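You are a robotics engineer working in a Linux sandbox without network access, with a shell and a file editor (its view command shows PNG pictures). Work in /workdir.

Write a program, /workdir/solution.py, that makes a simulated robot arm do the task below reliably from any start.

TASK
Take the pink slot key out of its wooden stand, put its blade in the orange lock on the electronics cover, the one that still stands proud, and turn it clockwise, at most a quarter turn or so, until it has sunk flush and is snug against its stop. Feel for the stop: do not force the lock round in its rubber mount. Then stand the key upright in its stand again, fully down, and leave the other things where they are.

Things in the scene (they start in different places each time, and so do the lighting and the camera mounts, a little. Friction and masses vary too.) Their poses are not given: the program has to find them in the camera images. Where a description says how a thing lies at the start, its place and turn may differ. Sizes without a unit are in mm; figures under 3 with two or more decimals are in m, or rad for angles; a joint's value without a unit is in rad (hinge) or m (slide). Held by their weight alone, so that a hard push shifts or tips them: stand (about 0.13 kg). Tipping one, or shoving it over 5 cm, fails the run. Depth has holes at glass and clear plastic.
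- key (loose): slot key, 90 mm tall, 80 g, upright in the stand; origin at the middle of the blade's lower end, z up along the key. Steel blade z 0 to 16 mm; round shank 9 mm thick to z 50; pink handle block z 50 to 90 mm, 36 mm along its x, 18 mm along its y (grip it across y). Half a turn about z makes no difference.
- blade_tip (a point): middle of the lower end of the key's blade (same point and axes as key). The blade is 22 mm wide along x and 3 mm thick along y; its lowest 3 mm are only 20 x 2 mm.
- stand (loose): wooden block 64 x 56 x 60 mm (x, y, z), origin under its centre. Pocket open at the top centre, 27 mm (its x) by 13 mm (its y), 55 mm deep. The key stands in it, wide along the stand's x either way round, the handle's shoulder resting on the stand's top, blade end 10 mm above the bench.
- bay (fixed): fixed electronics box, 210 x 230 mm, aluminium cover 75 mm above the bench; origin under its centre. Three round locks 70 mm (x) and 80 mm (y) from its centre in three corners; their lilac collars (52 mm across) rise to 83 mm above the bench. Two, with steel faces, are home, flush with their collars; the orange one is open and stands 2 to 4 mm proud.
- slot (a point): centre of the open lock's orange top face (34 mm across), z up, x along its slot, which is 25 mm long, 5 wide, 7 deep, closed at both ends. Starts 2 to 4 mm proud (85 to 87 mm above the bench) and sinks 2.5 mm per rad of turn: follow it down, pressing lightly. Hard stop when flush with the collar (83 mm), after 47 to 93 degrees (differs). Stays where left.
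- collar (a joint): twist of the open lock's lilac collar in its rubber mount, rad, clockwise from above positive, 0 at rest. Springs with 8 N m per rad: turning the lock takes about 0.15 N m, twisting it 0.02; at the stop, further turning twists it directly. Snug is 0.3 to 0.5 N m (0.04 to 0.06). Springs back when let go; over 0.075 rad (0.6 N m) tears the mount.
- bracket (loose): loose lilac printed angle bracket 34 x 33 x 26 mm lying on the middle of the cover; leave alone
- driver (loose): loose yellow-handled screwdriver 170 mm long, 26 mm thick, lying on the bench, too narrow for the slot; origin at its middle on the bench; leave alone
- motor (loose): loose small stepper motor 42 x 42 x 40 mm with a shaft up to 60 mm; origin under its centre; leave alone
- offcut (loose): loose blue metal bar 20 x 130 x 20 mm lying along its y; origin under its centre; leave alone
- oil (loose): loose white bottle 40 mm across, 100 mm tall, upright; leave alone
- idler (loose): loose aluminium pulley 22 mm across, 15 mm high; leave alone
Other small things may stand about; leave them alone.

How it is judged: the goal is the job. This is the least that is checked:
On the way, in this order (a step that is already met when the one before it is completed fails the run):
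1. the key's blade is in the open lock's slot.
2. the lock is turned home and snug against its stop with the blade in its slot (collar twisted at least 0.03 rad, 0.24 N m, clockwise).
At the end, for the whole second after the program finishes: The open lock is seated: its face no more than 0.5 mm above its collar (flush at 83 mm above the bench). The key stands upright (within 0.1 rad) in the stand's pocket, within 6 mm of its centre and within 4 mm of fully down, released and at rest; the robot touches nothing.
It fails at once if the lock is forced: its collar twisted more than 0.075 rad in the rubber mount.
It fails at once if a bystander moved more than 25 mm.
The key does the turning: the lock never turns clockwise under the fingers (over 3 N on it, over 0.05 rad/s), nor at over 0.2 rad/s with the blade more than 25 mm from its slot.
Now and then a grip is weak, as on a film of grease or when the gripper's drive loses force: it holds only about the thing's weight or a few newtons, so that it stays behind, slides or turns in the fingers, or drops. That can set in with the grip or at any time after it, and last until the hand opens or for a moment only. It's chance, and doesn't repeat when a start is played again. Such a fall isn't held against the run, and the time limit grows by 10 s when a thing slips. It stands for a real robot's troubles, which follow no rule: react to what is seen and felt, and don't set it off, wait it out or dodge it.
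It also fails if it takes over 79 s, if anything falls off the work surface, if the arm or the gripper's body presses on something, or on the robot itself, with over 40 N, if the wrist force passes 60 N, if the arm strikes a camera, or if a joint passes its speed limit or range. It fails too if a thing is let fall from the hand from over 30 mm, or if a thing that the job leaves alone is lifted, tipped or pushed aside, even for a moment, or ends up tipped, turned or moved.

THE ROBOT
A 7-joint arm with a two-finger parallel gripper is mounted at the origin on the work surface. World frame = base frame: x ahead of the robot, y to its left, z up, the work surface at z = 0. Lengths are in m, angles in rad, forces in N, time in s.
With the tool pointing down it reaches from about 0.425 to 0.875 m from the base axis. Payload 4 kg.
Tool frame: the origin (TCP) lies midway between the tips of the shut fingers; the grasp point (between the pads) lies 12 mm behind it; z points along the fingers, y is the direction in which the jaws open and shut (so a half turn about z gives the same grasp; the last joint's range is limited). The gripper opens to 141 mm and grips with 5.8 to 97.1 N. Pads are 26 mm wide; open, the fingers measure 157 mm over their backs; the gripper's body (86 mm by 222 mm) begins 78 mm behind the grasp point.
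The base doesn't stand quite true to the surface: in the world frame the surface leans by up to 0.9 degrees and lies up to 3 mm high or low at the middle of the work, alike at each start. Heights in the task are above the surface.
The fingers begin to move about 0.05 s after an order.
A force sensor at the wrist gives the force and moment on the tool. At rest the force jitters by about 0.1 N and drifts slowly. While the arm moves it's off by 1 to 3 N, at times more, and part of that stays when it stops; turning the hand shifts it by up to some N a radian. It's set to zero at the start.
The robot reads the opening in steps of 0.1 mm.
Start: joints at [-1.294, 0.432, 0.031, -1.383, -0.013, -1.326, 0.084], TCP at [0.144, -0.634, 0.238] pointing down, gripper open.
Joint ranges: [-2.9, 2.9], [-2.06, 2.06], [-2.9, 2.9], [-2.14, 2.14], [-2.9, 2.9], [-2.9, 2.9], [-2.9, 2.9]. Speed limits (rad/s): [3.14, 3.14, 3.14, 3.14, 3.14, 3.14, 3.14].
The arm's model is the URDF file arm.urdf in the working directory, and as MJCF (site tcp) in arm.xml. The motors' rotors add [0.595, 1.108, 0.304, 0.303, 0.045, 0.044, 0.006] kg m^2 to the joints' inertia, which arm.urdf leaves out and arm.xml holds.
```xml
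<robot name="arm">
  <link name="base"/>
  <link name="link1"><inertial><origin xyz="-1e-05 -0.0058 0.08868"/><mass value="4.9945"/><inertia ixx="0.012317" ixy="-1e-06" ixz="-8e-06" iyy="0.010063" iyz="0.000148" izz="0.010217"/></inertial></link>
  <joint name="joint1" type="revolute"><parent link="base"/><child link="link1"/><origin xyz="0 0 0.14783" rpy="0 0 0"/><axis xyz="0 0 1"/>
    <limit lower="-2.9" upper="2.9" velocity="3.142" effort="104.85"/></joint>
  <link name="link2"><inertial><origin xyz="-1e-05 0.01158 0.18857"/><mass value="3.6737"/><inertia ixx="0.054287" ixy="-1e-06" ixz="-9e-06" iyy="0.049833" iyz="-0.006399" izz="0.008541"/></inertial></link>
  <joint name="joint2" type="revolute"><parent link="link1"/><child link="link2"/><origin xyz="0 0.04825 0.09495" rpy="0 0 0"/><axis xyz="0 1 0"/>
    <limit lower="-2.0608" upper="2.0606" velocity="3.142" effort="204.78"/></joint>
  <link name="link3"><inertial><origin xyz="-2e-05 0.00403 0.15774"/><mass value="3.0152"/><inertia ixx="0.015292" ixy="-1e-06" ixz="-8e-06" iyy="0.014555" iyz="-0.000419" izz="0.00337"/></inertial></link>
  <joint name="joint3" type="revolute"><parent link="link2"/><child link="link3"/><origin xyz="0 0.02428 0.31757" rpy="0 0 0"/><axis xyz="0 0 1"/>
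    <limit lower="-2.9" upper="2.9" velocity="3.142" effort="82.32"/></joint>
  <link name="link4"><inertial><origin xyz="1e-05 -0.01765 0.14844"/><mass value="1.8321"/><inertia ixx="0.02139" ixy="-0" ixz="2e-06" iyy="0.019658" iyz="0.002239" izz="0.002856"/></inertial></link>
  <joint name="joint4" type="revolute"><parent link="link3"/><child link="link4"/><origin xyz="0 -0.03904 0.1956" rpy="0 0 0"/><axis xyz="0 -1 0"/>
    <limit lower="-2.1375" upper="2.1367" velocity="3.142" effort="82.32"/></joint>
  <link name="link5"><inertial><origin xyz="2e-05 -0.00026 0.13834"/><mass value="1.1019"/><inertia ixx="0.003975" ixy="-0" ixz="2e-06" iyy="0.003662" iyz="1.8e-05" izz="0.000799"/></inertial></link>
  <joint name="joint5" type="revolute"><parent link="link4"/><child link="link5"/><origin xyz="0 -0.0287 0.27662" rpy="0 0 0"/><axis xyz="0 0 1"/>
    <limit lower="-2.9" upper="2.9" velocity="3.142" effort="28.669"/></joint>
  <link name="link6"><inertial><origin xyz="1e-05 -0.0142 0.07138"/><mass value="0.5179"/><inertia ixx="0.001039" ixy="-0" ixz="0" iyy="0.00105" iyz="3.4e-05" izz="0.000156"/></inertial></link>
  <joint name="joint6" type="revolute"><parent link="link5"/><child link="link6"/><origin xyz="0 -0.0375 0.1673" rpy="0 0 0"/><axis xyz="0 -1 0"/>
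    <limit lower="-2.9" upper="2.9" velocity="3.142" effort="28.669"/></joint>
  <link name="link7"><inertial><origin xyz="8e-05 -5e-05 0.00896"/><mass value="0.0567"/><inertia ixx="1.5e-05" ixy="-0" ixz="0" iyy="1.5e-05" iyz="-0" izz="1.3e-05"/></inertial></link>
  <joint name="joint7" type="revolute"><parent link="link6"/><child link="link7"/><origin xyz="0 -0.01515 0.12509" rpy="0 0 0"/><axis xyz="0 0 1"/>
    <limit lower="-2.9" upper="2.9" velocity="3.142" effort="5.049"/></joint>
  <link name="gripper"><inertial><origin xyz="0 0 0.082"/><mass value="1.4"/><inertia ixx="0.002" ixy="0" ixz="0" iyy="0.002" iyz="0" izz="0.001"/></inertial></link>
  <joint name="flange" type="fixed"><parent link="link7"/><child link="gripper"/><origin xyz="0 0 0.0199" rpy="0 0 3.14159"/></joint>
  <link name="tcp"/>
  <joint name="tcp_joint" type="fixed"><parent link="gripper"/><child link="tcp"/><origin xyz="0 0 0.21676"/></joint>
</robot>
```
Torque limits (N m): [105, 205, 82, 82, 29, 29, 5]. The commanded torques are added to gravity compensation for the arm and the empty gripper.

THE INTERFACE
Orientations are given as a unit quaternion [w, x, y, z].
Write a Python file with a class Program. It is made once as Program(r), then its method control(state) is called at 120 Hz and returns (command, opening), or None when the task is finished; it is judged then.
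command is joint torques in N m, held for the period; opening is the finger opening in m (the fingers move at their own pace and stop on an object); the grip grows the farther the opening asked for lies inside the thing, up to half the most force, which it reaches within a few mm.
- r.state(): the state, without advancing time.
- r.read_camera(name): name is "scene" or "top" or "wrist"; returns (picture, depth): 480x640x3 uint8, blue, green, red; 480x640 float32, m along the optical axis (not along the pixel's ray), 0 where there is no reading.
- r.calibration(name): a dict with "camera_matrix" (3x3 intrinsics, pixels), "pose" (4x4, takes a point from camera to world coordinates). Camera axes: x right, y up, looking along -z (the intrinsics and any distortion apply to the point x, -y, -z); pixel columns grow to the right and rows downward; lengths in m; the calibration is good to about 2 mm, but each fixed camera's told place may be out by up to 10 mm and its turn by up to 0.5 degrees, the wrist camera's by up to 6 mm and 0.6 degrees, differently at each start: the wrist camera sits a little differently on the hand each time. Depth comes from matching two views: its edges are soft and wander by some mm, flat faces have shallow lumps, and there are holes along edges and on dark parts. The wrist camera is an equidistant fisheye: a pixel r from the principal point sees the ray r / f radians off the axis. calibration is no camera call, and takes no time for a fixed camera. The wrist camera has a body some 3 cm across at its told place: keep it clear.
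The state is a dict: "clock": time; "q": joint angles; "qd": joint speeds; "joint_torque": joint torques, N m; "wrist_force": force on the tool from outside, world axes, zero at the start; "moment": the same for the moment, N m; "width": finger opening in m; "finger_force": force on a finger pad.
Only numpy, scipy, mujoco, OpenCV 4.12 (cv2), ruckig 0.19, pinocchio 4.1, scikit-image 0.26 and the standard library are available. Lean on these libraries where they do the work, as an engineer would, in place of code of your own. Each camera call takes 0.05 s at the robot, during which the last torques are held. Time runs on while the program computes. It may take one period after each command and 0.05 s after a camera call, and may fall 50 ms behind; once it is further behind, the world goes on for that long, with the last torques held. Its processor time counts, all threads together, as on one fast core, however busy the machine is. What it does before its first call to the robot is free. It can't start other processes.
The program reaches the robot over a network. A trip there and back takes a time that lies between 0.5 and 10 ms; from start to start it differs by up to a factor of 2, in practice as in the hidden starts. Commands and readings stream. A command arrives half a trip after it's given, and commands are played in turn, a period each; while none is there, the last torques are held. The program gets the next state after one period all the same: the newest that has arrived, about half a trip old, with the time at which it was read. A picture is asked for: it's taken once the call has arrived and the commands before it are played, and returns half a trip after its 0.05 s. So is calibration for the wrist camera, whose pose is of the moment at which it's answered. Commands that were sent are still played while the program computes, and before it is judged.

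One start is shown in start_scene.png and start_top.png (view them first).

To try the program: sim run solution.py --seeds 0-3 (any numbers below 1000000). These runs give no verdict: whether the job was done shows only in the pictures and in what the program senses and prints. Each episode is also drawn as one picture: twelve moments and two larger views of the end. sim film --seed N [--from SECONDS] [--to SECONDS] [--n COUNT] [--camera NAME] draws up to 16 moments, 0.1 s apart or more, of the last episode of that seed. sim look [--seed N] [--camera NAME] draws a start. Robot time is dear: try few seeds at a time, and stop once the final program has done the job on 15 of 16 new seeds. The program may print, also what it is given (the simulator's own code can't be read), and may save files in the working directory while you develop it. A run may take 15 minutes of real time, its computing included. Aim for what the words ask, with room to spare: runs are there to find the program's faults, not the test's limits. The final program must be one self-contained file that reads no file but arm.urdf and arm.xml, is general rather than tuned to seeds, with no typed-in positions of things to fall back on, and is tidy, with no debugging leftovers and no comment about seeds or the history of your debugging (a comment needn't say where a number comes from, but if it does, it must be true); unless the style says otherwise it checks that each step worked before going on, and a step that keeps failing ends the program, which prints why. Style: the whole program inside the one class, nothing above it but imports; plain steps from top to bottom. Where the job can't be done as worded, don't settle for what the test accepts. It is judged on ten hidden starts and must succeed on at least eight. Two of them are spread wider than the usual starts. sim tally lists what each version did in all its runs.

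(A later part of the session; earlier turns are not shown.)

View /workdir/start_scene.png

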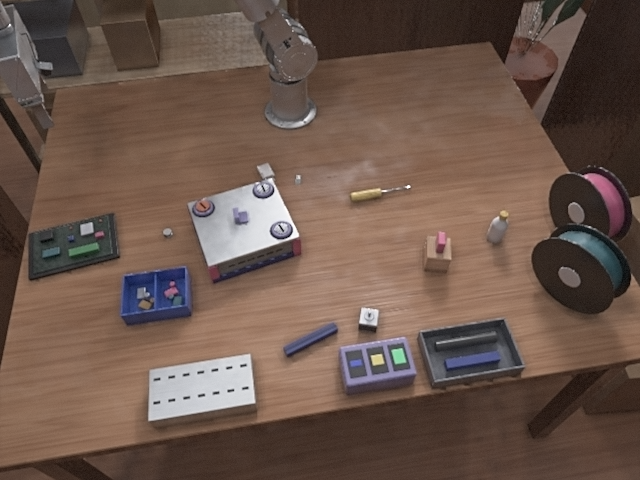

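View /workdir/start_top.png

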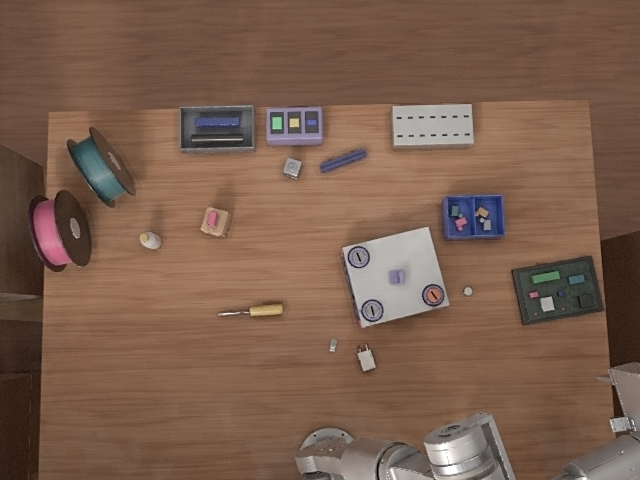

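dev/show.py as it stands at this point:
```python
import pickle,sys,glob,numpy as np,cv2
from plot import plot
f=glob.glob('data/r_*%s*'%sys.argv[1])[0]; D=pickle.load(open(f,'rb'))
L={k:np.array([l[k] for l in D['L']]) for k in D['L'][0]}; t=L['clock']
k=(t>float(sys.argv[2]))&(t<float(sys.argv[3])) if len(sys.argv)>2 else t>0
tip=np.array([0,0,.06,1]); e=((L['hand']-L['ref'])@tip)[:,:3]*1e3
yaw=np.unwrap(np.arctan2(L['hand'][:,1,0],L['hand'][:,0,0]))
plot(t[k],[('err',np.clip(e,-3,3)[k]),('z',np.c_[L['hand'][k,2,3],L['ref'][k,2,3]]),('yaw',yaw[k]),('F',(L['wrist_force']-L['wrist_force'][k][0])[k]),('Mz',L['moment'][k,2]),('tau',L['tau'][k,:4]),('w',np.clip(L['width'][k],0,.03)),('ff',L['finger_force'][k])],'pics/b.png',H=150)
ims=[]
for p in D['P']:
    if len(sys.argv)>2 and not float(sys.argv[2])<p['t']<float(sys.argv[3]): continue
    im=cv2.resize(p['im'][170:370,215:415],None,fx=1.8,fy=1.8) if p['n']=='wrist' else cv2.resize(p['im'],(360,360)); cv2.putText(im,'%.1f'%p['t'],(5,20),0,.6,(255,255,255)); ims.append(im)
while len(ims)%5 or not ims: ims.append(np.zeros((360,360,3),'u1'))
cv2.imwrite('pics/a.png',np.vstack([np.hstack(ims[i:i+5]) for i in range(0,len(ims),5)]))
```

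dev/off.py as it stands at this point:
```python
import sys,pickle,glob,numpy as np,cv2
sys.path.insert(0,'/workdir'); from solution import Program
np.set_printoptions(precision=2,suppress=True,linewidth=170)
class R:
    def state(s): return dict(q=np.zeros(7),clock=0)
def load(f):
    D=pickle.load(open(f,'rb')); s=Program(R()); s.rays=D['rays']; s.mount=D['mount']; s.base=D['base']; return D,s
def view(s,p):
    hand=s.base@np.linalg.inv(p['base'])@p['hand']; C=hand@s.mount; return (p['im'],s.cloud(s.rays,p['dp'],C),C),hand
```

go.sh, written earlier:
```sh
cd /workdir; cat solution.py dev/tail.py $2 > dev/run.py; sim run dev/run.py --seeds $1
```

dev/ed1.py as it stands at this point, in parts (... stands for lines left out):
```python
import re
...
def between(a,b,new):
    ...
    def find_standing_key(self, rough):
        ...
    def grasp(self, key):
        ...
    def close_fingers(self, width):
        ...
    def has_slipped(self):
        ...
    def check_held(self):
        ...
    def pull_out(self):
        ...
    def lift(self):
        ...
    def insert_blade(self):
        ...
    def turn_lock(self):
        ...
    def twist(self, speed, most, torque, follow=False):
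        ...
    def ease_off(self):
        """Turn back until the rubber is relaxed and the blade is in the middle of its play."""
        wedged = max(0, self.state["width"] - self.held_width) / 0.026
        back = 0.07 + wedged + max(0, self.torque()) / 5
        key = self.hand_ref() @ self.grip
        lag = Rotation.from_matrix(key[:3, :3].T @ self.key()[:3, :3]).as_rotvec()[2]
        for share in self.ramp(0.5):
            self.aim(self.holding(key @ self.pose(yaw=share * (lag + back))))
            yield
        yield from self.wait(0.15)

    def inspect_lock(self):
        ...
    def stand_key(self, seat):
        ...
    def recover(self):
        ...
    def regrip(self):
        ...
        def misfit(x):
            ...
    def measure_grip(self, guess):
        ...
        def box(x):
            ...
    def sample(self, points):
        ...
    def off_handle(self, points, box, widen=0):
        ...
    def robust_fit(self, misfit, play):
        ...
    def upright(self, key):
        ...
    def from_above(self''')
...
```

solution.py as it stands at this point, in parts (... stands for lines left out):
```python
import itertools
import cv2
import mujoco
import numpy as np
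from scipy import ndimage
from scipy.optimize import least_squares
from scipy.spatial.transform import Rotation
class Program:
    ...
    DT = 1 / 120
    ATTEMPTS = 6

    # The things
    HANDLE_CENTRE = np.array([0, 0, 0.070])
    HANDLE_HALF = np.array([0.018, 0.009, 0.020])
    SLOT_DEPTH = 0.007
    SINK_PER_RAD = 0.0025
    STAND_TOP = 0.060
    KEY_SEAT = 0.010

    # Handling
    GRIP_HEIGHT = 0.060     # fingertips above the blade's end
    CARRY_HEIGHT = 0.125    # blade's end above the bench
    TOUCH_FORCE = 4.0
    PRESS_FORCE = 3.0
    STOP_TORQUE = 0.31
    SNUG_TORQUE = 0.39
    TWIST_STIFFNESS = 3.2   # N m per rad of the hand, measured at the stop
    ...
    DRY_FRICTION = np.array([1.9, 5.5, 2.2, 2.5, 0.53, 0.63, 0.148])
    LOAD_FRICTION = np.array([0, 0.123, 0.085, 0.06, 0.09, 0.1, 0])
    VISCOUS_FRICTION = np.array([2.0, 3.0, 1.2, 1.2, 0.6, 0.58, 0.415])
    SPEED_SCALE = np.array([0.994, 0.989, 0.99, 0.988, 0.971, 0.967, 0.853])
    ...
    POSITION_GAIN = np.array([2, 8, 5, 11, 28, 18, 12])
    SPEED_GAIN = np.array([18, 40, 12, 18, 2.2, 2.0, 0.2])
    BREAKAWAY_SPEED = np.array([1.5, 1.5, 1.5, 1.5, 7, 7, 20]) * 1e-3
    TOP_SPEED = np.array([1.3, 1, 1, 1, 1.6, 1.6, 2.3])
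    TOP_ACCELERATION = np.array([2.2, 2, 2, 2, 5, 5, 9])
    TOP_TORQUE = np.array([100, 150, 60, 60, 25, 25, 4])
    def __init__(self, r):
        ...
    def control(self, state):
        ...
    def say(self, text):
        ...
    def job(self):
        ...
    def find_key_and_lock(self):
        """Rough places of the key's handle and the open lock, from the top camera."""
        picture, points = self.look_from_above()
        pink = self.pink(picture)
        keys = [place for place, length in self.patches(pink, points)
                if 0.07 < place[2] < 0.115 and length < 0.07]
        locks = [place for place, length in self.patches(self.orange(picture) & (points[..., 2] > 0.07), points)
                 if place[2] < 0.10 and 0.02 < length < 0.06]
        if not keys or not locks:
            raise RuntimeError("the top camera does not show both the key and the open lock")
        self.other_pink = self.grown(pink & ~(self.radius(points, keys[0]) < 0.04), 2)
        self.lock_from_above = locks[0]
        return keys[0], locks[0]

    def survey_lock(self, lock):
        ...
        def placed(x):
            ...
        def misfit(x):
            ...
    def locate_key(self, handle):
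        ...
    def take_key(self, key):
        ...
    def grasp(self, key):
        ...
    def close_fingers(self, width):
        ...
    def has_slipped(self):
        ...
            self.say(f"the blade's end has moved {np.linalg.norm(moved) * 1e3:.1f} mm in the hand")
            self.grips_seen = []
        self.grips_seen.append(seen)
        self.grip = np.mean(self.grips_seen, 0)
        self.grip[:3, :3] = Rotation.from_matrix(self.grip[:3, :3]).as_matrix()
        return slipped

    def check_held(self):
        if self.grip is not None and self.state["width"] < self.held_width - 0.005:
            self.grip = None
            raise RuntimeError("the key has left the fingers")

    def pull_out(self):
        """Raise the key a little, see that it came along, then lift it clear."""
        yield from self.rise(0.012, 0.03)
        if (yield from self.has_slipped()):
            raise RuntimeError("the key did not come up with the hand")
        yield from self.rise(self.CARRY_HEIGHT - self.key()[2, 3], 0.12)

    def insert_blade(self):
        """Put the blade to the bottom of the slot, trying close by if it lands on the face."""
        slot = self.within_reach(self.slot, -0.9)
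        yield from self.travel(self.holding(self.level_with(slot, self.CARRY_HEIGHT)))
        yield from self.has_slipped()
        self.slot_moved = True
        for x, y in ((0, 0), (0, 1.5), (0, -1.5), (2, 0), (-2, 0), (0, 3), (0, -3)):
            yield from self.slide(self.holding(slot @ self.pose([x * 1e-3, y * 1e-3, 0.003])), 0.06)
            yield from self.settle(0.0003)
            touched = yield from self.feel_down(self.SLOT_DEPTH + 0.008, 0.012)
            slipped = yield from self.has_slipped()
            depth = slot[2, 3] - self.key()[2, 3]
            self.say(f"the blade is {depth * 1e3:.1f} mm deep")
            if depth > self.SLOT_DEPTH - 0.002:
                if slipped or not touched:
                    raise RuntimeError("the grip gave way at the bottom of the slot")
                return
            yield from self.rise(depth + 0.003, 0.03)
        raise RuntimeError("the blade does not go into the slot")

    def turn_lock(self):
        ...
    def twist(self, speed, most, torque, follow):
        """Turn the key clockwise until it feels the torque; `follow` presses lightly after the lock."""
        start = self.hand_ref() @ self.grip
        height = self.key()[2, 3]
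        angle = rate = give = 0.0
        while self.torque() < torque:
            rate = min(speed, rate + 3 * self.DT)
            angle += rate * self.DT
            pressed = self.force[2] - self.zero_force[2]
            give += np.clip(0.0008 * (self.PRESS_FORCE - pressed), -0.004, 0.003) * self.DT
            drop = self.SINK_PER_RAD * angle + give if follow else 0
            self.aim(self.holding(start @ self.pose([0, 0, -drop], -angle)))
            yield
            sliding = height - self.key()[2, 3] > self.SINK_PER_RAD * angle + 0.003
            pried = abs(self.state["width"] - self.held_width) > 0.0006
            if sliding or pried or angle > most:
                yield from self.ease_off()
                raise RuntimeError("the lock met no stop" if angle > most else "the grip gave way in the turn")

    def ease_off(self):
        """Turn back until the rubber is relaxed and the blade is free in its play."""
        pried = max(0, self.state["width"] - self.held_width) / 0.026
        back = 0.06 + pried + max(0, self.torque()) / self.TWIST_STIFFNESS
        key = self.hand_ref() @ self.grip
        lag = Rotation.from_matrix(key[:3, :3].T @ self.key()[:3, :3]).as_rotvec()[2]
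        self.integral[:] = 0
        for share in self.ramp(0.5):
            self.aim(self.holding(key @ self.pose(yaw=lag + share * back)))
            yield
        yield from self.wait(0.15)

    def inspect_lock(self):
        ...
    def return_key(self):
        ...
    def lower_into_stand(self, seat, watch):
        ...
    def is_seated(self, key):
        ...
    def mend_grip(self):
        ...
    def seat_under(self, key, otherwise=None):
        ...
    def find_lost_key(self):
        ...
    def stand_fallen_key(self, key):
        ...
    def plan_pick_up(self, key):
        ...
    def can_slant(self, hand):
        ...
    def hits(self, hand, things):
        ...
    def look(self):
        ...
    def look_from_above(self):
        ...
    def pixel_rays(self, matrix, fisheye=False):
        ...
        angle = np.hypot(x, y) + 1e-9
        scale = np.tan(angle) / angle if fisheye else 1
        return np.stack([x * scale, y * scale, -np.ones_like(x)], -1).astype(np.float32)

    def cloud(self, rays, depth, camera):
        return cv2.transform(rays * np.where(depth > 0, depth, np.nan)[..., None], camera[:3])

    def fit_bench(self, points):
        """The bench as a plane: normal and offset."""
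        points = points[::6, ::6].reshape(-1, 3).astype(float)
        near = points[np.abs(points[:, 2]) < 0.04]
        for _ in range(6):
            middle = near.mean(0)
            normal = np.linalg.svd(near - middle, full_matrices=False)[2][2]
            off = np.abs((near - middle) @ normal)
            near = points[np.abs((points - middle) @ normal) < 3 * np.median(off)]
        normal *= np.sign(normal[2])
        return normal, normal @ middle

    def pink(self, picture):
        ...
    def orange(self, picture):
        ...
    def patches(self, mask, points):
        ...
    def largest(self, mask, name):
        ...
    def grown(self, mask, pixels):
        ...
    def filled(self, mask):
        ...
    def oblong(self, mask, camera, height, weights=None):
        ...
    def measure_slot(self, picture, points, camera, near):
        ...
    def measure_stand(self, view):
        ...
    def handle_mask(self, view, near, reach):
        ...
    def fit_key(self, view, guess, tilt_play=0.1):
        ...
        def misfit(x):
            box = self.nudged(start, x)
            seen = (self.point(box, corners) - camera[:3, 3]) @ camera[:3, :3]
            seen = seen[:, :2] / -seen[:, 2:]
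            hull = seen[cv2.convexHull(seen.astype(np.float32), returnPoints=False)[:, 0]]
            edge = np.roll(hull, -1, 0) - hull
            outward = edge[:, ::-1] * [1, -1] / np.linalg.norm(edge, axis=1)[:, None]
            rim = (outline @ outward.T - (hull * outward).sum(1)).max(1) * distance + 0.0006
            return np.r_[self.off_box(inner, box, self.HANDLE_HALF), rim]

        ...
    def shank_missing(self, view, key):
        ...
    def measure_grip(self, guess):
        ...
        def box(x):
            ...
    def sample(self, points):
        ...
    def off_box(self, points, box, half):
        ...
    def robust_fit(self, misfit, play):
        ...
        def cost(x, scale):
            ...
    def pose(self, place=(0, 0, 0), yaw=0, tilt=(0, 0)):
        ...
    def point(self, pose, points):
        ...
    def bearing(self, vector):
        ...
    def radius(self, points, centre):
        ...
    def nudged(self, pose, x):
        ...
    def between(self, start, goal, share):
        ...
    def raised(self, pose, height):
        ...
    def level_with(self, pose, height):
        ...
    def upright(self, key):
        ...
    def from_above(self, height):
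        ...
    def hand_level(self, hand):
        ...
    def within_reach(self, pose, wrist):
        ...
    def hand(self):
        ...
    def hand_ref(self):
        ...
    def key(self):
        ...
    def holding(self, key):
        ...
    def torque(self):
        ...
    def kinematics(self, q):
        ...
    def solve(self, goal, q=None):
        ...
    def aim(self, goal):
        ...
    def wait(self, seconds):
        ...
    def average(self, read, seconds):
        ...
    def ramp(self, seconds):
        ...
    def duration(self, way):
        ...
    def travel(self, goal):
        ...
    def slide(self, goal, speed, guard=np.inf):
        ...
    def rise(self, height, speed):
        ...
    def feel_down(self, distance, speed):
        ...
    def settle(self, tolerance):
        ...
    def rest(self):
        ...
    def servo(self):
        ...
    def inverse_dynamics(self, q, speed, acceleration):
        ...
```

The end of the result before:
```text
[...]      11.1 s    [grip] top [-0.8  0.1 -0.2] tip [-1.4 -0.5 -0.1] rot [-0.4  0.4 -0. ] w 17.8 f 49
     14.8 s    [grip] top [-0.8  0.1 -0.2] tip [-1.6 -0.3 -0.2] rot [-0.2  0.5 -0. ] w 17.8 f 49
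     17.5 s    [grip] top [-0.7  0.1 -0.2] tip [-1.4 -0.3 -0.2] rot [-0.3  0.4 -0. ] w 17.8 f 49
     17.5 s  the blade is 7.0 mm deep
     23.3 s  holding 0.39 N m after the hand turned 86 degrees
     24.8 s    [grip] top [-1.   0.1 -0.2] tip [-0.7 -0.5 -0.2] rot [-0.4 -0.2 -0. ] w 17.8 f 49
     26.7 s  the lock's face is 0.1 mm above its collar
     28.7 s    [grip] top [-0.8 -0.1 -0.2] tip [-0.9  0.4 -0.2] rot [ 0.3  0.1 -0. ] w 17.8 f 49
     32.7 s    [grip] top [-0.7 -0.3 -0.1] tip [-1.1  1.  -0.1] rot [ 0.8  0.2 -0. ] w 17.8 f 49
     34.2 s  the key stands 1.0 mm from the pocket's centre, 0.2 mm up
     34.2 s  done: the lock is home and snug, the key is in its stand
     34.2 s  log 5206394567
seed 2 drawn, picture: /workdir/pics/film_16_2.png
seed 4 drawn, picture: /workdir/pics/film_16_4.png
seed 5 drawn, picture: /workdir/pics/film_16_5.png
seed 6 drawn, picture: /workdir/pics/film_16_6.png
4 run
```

```bash
cd /workdir; python dev/show.py 5206355575 9.5 19; cat > dev/v11.py <<'E'
from off import *
s=Program(R()); ims=[]
src=[pickle.load(open(f,'rb'))['P'][0] for f in sorted(glob.glob('data/r_*')+glob.glob('data/old/r_*'))]
for p in src:
    class Q:
        def read_camera(_,n): return p['im'],p['dp']
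        def calibration(_,n): return p['cal']
    s.r=Q(); im,P=s.look_from_above()
    print('K',[((a*1e3).round(),round(b*1e3)) for a,b in s.patches(s.pink(im),P) if .05<a[2]<.13])
    print('  L',[((a*1e3).round(),round(b*1e3)) for a,b in s.patches(s.orange(im)&(P[...,2]>.07),P) if a[2]<.11])
    o=im.copy(); o[s.pink(im)]=(255,0,0); o[s.orange(im)&(P[...,2]>.07)]=(0,255,0); ims.append(o)
cv2.imwrite('pics/a.png',np.vstack([np.hstack(ims[i:i+3]) for i in (0,3,6)]))
E
python dev/v11.py
python - <<'E'
import pickle,numpy as np
D=pickle.load(open('/workdir/data/r_5206354815.pkl','rb'));L={k:np.array([l[k] for l in D['L']]) for k in D['L'][0]}
i=L['moment'][:,2].argmax()
for j in range(i-200,i+20,15): print(L['clock'][j].round(2),L['tau'][j,6].round(3),(L['qd'][j-3:j+3,6].mean()/.853).round(3),L['moment'][j-3:j+3,2].mean().round(3),L['q'][j,6].round(3))
E
```

View /workdir/pics/a.png

View /workdir/pics/b.png

```text
K [(array([416., 246.,  91.]), 34)]
  L [(array([601., -40.,  86.]), 28), (array([690., 640., 105.]), 49), (array([691., 709., 109.]), 39), (array([428., 235.,  78.]), 22)]
K [(array([538., 220.,  90.]), 37)]
  L [(array([500., -26.,  84.]), 29)]
K [(array([562., 343.,  95.]), 32)]
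  L [(array([681., 638., 108.]), 58), (array([627., -44.,  85.]), 29), (array([732., 503.,  98.]), 39), (array([530., 656.,  97.]), 39), (array([571., 329.,  82.]), 19), (array([547., 337.,  80.]), 27)]
K [(array([604., 139.,  93.]), 33)]
  L [(array([ 517., -176.,   83.]), 29), (array([681., 630., 101.]), 42), (array([520., 645.,  94.]), 42)]
K [(array([465., 185.,  92.]), 34)]
  L [(array([509.,  84.,  85.]), 28), (array([678., 658., 104.]), 46), (array([455., 178.,  80.]), 44), (array([671., 718., 109.]), 32)]
K [(array([446., 338.,  89.]), 34)]
  L [(array([665., 636.,  97.]), 60), (array([727., 504.,  94.]), 71), (array([690., -27.,  81.]), 31), (array([800., 548., 108.]), 70)]
K [(array([538., 220.,  90.]), 37)]
  L [(array([500., -26.,  84.]), 29)]
K [(array([562., 343.,  95.]), 32)]
  L [(array([681., 638., 108.]), 58), (array([627., -44.,  85.]), 29), (array([732., 503.,  98.]), 39), (array([530., 656.,  97.]), 39), (array([571., 329.,  82.]), 19), (array([547., 337.,  80.]), 27)]
K [(array([429., 285.,  93.]), 33)]
  L [(array([828., 560., 108.]), 88), (array([571., -76.,  84.]), 29), (array([519., 608.,  97.]), 25), (array([429., 274.,  80.]), 36), (array([700., 488.,  89.]), 27), (array([681., 640.,  97.]), 33)]
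19.49 0.516 0.507 0.224 -1.512
19.62 0.517 0.506 0.226 -1.45
19.74 0.518 0.508 0.227 -1.388
19.87 0.519 0.506 0.221 -1.325
19.99 0.52 0.508 0.223 -1.263
20.12 0.52 0.508 0.225 -1.2
20.24 0.521 0.509 0.222 -1.138
20.37 0.521 0.51 0.215 -1.075
20.49 0.522 0.51 0.217 -1.012
20.62 0.522 0.512 0.214 -0.949
20.74 0.524 0.51 0.207 -0.886
20.87 0.524 0.512 0.212 -0.824
20.99 0.524 0.512 0.212 -0.761
21.12 0.618 0.366 0.332 -0.706
21.24 -0.175 -0.345 0.25 -0.718
```

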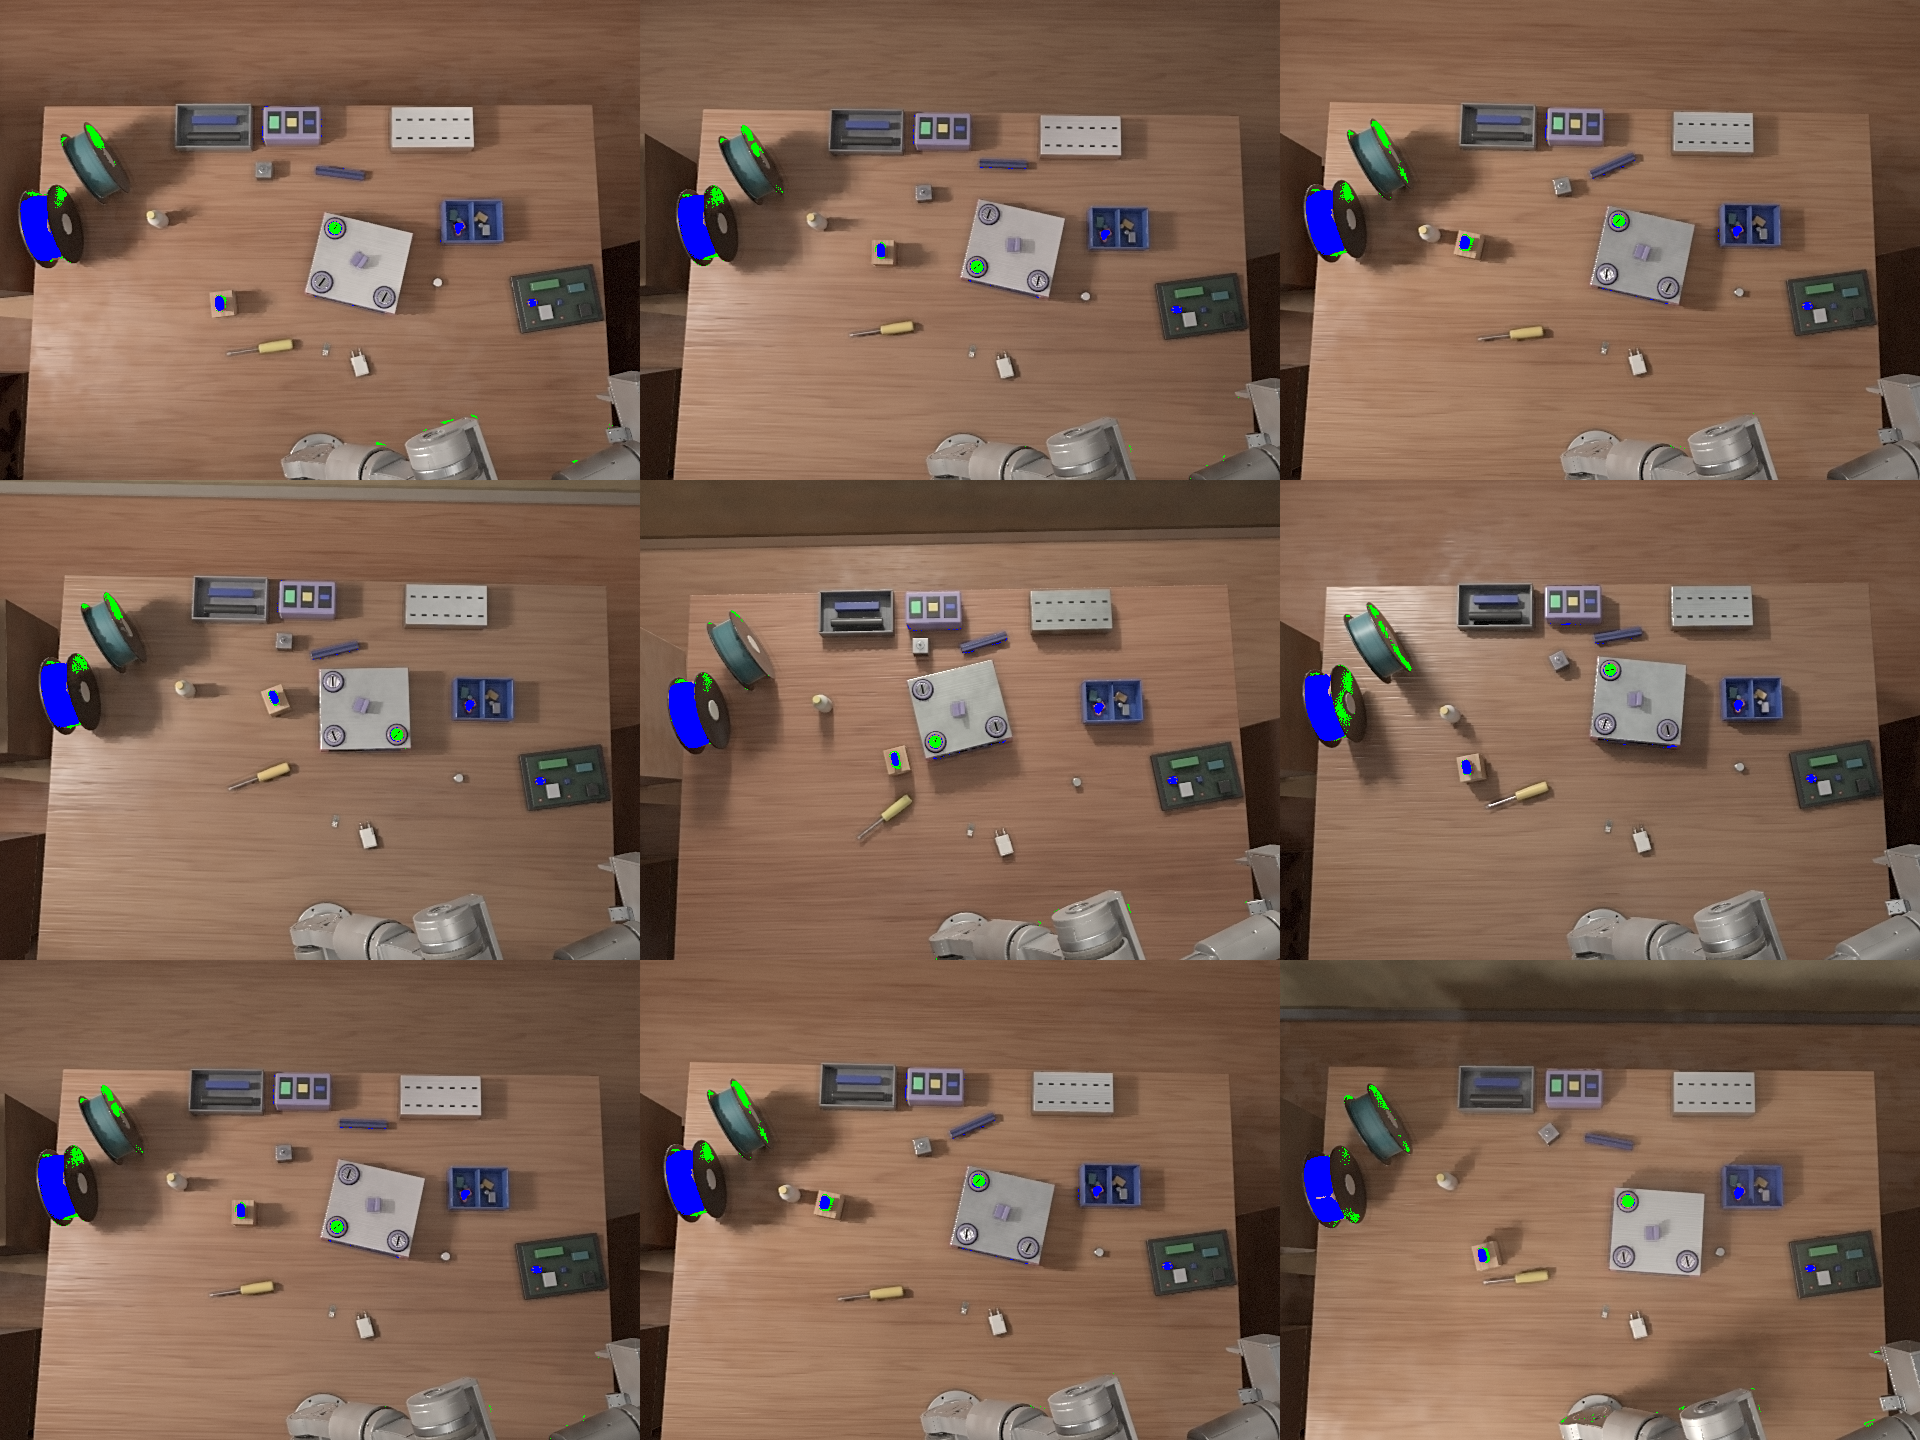

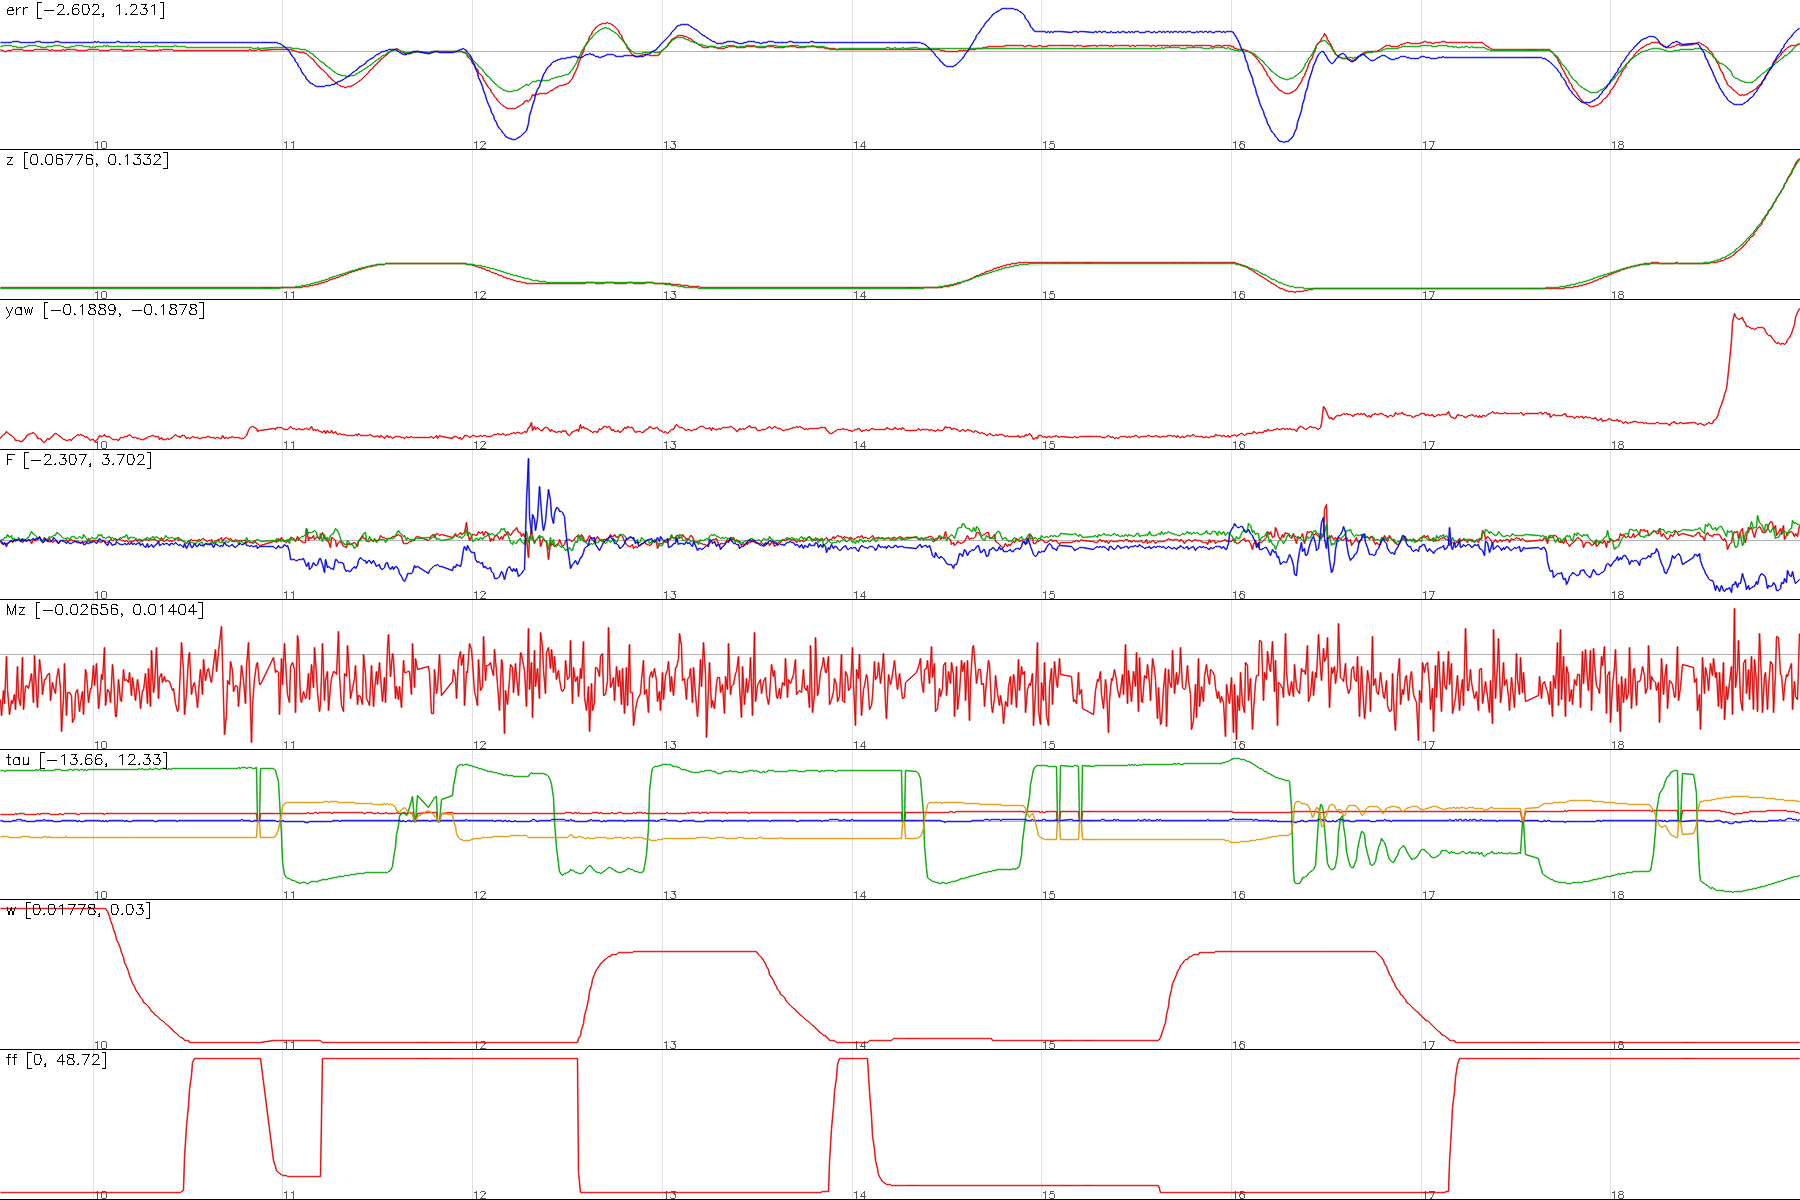

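```bash
cd /workdir; cat > dev/ed.py <<'E'
def edit(*pairs):
    s=open('/workdir/solution.py').read()
    for a,b in pairs:
        assert s.count(a)==1,(s.count(a),a); s=s.replace(a,b)
    open('/workdir/solution.py','w').write(s)
E
cat > dev/ed2.py <<'E'
from ed import edit
edit(('''if place[2] < 0.10 and 0.02 < length < 0.06]''','''if place[2] < 0.10 and 0.015 < length < 0.05 and self.on_cover(place, points)]'''),
('''    def fit_bench(self''','''    def on_cover(self, place, points):
        """Whether everything close round this place is about level with it."""
        around = points[self.radius(points, place) < 0.03, 2]
        return len(around) > 200 and np.mean(np.abs(around - place[2] + 0.003) < 0.013) > 0.8

    def fit_bench(self'''),
('''        yield from self.rise(0.012, 0.03)
        if (yield from self.has_slipped()):
            raise RuntimeError("the key did not come up with the hand")
''','''        if not self.grip_is_weak():
            yield from self.rise(0.012, 0.03)
        if (yield from self.has_slipped()) or self.grip_is_weak():
            raise RuntimeError("the grip is too weak to lift the key")
'''),
('''    def check_held(self):''','''    def grip_is_weak(self):
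        return self.state["finger_force"] < 30

    def check_held(self):'''),
("if slipped or not touched:","if slipped or not touched or self.grip_is_weak():"),
("if sliding or pried or angle > most:","if sliding or pried or self.grip_is_weak() or angle > most:"),
("* distance + 0.0006","* distance + self.RIM"),("    KEY_SEAT = 0.010\n","    KEY_SEAT = 0.010\n    RIM = 0.0006\n"))
E
python dev/ed2.py; cat > dev/v12.py <<'E'
from off import *
import time
for f in sorted(glob.glob('data/r_*')+glob.glob('data/old/r_*')):
    D,s=load(f); p=D['P'][0]
    class Q:
        def read_camera(_,n): return p['im'],p['dp']
        def calibration(_,n): return p['cal']
    s.r=Q(); im,P=s.look_from_above()
    print(f,[(round(a[1],2),round(float(np.mean(np.abs(P[s.radius(P,a)<.03,2]-a[2]+.003)<.013)),2)) for a,b in s.patches(s.orange(im)&(P[...,2]>.07),P) if a[2]<.11])
    if D['stand'] is None: continue
    v,h=view(s,D['P'][5]); v2,h2=view(s,D['P'][6]); s.hand=lambda:h2
    def lk(): return v2; yield
    s.look=lk
    try: next(s.measure_grip(s.from_above(.06)))
    except StopIteration as e: truth=h2@e.value
    for rim in (.0006,.001,.0014):
        s.RIM=rim; k,sc=s.fit_key(v,s.upright(truth),.0005); d=np.linalg.inv(s.upright(truth))@k; print('   ',rim,(s.point(k,s.HANDLE_CENTRE)-s.point(truth,s.HANDLE_CENTRE))@truth[:3,:3]*1e3,round(sc*1e3,2),np.degrees(d[1,0]).round(1))
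    L={k:np.array([l[k] for l in D['L']]) for k in D['L'][0]}
    m=np.convolve(L['moment'][:,2],np.ones(20)/20,'same'); i=m.argmax(); k=np.arange(i-70,i); k=k[L['qd'][k,6]>.05][-15:]
    print('    drive',np.mean(L['tau'][k,6]-.148-.486*L['qd'][k,6]).round(3),'sensor',(L['moment'][k,2].mean()-np.median(L['moment'][i+180:i+260,2])).round(3),'peak',(L['moment'][i-400:i+100,2].max()-np.median(L['moment'][i+180:i+260,2])).round(3))
E
python dev/v12.py; python dev/show.py 5206354815 17 26
```

View /workdir/pics/b.png

```text
data/old/r_4670743147.pkl [(np.float64(-0.04), 0.99), (np.float64(0.64), 0.13), (np.float64(0.71), 0.22), (np.float64(0.24), 0.23)]
    0.0006 [0.99 0.3  0.17] 0.54 -2.3
    0.001 [0.5  0.34 0.18] 0.52 -2.2
    0.0014 [0.03 0.37 0.18] 0.53 -2.3
    drive 0.511 sensor 0.457 peak 0.488
data/old/r_4863148702.pkl [(np.float64(-0.03), 1.0)]
data/old/r_4863148769.pkl [(np.float64(0.64), 0.1), (np.float64(-0.04), 0.98), (np.float64(0.5), 0.06), (np.float64(0.66), 0.09), (np.float64(0.33), 0.24), (np.float64(0.34), 0.19)]
    0.0006 [1.63 0.86 0.03] 0.6 5.1
    0.001 [1.12 0.66 0.02] 0.58 3.3
    0.0014 [0.59 0.48 0.01] 0.56 1.4
    drive 0.421 sensor 0.39 peak 0.418
data/old/r_4863149283.pkl [(np.float64(-0.18), 0.99), (np.float64(0.63), 0.13), (np.float64(0.64), 0.1)]
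    0.0006 [-0.57 -0.19 -0.06] 0.57 -2.6
    0.001 [-0.52 -0.07 -0.06] 0.54 -0.9
    0.0014 [-0.5   0.02 -0.06] 0.54 0.5
    drive 0.399 sensor 0.368 peak 0.398
data/old/r_4863149571.pkl [(np.float64(0.08), 0.97), (np.float64(0.66), 0.11), (np.float64(0.18), 0.3), (np.float64(0.72), 0.16)]
    0.0006 [-0.18 -0.05 -0.15] 0.53 0.2
    0.001 [-0.22 -0.03 -0.14] 0.49 0.5
    0.0014 [-0.26 -0.01 -0.13] 0.5 0.5
    drive 0.418 sensor 0.373 peak 0.401
data/r_5206350173.pkl [(np.float64(0.64), 0.1), (np.float64(0.5), 0.08), (np.float64(-0.03), 1.0), (np.float64(0.55), 0.07)]
data/r_5206354815.pkl [(np.float64(-0.03), 1.0)]
    0.0006 [ 1.16 -0.01  0.05] 0.57 0.0
    0.001 [0.7  0.05 0.05] 0.54 -0.5
    0.0014 [0.23 0.07 0.04] 0.55 -0.6
    drive 0.412 sensor 0.372 peak 0.583
data/r_5206355575.pkl [(np.float64(0.64), 0.1), (np.float64(-0.04), 0.98), (np.float64(0.5), 0.06), (np.float64(0.66), 0.09), (np.float64(0.33), 0.24), (np.float64(0.34), 0.19)]
    0.0006 [ 1.54 -0.    0.18] 0.56 0.1
    0.001 [1.08 0.05 0.18] 0.53 -0.3
    0.0014 [0.61 0.06 0.19] 0.53 -0.3
    drive 0.412 sensor 0.379 peak 0.538
data/r_5206394567.pkl [(np.float64(0.56), 0.09), (np.float64(-0.08), 0.94), (np.float64(0.61), 0.1), (np.float64(0.27), 0.29), (np.float64(0.49), 0.06), (np.float64(0.64), 0.12)]
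    0.0006 [ 1.11 -0.07  0.11] 0.56 -0.0
    0.001 [0.64 0.05 0.12] 0.53 -0.9
    0.0014 [0.17 0.09 0.12] 0.53 -1.1
    drive 0.427 sensor 0.374 peak 0.577
```

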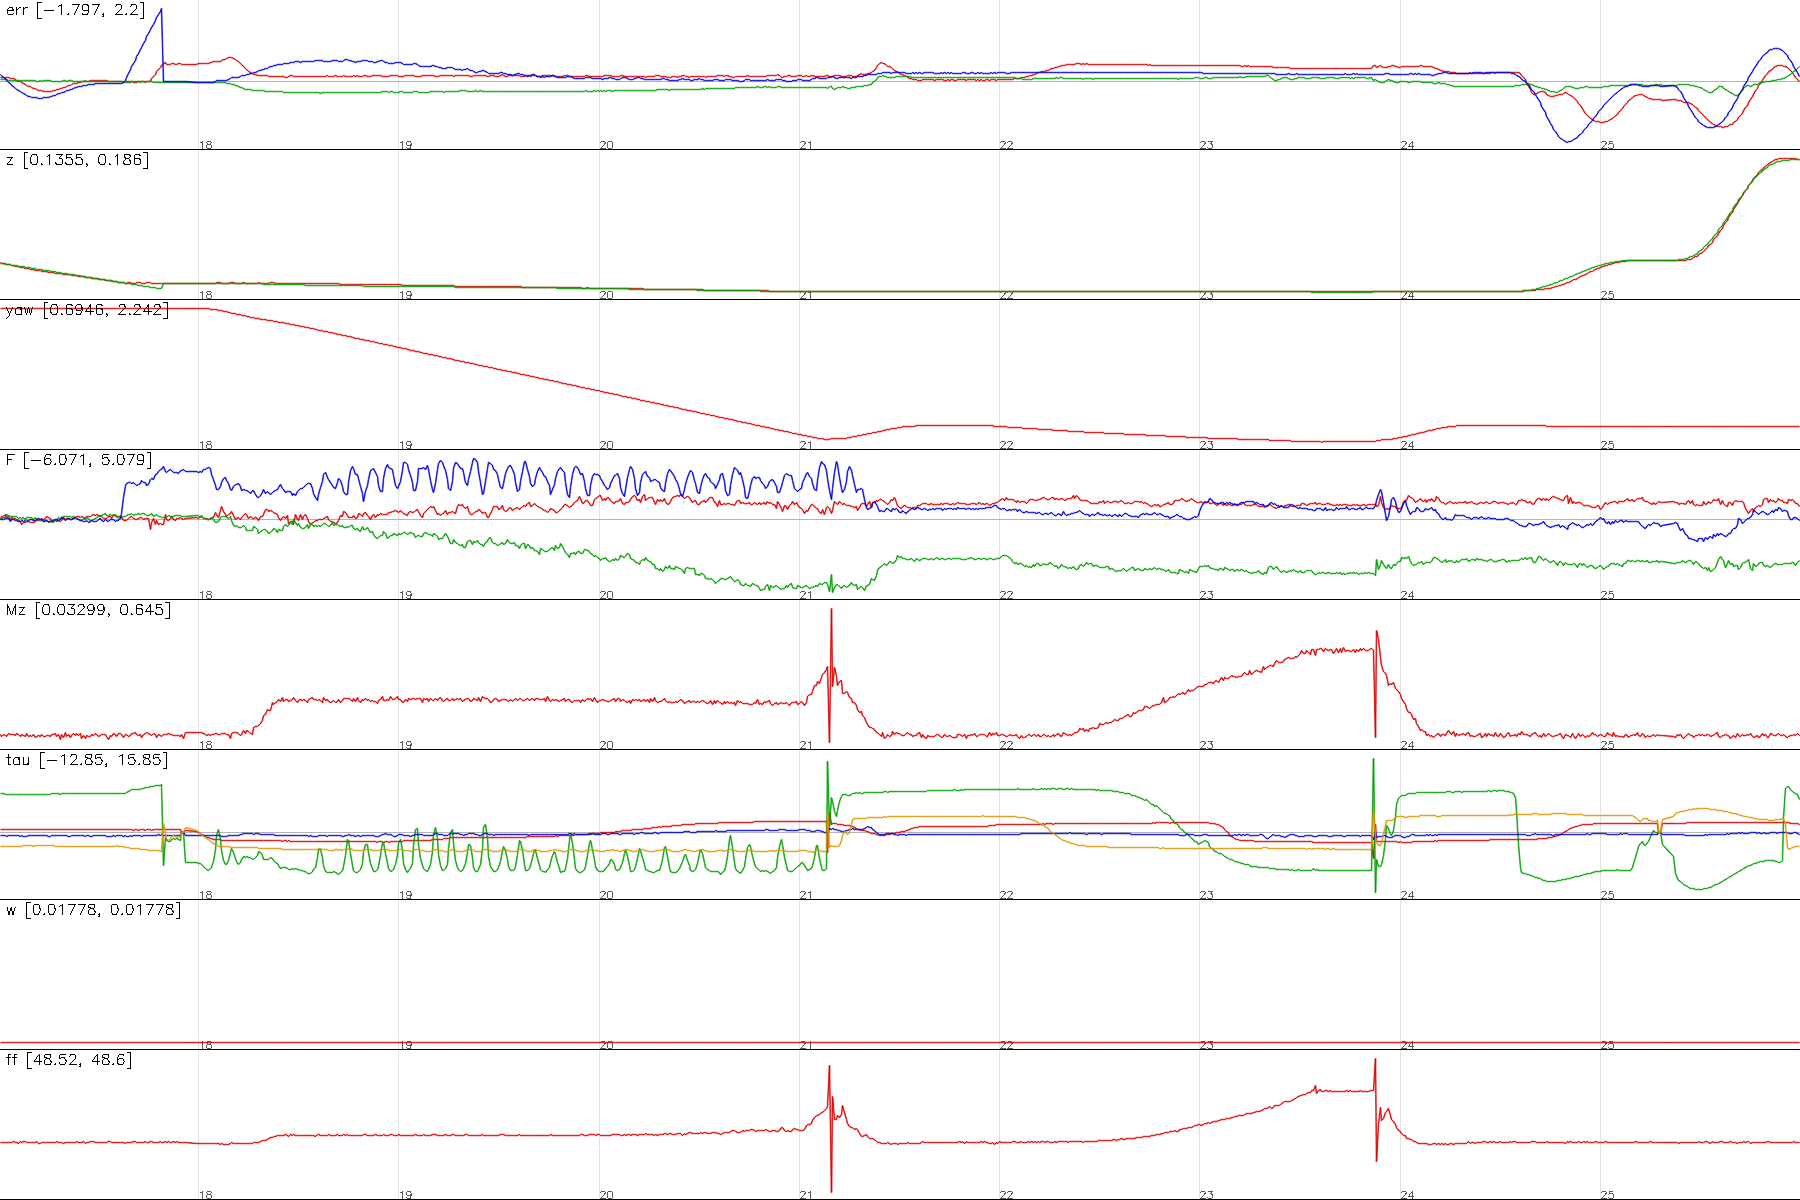

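```bash
cd /workdir; cat > dev/ed3.py <<'E'
from ed import edit
edit(("yaw=lag + share * back)","yaw=share * (lag + back))"),
("    RIM = 0.0006\n","    RIM = 0.0013            # the handle's rounded edge, which does not show as pink\n"),
("        self.integral[:] = 0\n",""))
E
python dev/ed3.py
cat > dev/drop.py <<'E'

Logged = Program
class Program(Logged):
    t_drop=None
    def insert_blade(s):
        if s.t_drop is None:
            s.t_drop=s.state['clock']+np.random.default_rng().uniform(.3,1.3); s.say('  [will drop at %.1f]'%s.t_drop)
        yield from super().insert_blade()
    def locate_key(s,h):
        k=yield from super().locate_key(h); s.say('  [key] %s z %s x %s'%((k[:3,3]*1e3).round(1),k[:3,2].round(2),k[:3,0].round(2))); return k
    def plan_pick_up(s,k):
        o=super().plan_pick_up(k); s.say('  [plan] toolz in key %s'%o[0][2,:3].round(2)); return o
    def control(s,st):
        o=super().control(st)
        if o and s.t_drop and 0<st['clock']-s.t_drop<.45: return o[0],.0195
        return o
E
mv data/r_* data/old; bash dev/go.sh 5,7,8 dev/drop.py | grep -v '\[grip\]'
```

```text
seed 5: ran (74.37 s, 0.8 s of it while the program computed)
  peaks (forces smoothed over 0.04 s; joint_speed as a share of its limit): {'wrist_N': 12.38, 'joint_speed': 0.74}
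  printed:
      5.9 s  the lock's face is 84.9 mm high; the views agree to 0.13 mm
      7.8 s    [key] [443.6 334.9   9.9] z [0. 0. 1.] x [ 0.98  0.22 -0.  ]
     13.2 s    [will drop at 13.7]
     13.8 s    [low finger force] 11.4 w 17.9
     15.0 s  the key has left the fingers
     21.4 s    [key] [588.5 196.5   8.9] z [ 0.76 -0.65  0.  ] x [0.65 0.76 0.01]
     21.4 s  the key has fallen over; standing it up
     23.1 s    [plan] toolz in key [-0.   -0.97 -0.26]
     56.2 s  the blade is 6.9 mm deep
     61.2 s  holding 0.39 N m after the hand turned 63 degrees
     64.6 s  the lock's face is 0.1 mm above its collar
     72.7 s  the key stands 2.4 mm from the pocket's centre, 0.1 mm up
     72.7 s  done: the lock is home and snug, the key is in its stand
     72.7 s  log 5316379563
seed 7: ran (69.79 s, 0.96 s of it while the program computed)
  peaks (forces smoothed over 0.04 s; joint_speed as a share of its limit): {'wrist_N': 5.69, 'joint_speed': 0.76}
  printed:
      4.9 s  the lock's face is 86.3 mm high; the views agree to 0.17 mm
      6.8 s    [key] [617.3 165.5  10.2] z [ 0. -0.  1.] x [ 1.   -0.01 -0.  ]
     12.3 s    [will drop at 12.6]
     12.7 s    [low finger force] 7.3 w 18.1
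     13.4 s  the key has left the fingers
     19.4 s    [key] [585.8  14.1  84.5] z [-0.18 -0.98 -0.01] x [ 0.98 -0.18  0.  ]
     19.4 s  the key has fallen over; standing it up
     21.0 s    [plan] toolz in key [-0.   -0.87 -0.5 ]
     50.8 s  the blade is 6.7 mm deep
     56.7 s  holding 0.39 N m after the hand turned 90 degrees
     59.9 s  the lock's face is 0.1 mm above its collar
     68.1 s  the key stands 0.5 mm from the pocket's centre, 0.4 mm up
     68.1 s  done: the lock is home and snug, the key is in its stand
     68.1 s  log 5316556336
seed 8: stopped at 79.00 s: out of time (79.0 s, 1.04 s of it while the program computed)
  peaks (forces smoothed over 0.04 s; joint_speed as a share of its limit): {'wrist_N': 6.11, 'joint_speed': 0.77}
  printed:
      5.2 s  the lock's face is 86.5 mm high; the views agree to 0.37 mm
      7.0 s    [key] [393.7 253.4  10.4] z [0. 0. 1.] x [ 0.92 -0.39 -0.  ]
     12.5 s    [will drop at 13.8]
     13.8 s    [low finger force] 7.2 w 18.1
     14.8 s  the blade's end has moved 25.5 mm in the hand
     15.7 s  the key has left the fingers
     22.1 s    [key] [502.7 -56.7  87.6] z [-0.07 -1.   -0.04] x [ 1.   -0.07 -0.  ]
     22.1 s  the key has fallen over; standing it up
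     24.1 s  the hand cannot get at the fallen key
     30.9 s    [key] [503.2 -56.8  87.8] z [-0.08 -1.   -0.04] x [ 1.   -0.08  0.  ]
     30.9 s  the key has fallen over; standing it up
     32.9 s    [plan] toolz in key [-0.   -0.87 -0.5 ]
     61.2 s  the lock's face is 3.6 mm above its collar
     64.8 s  the blade is 6.4 mm deep
     70.8 s  holding 0.39 N m after the hand turned 93 degrees
     75.5 s  the lock's face is 0.0 mm above its collar
seed 5 drawn, picture: /workdir/pics/film_19_5.png
seed 7 drawn, picture: /workdir/pics/film_19_7.png
seed 8 drawn, picture: /workdir/pics/film_19_8.png
3 run
```

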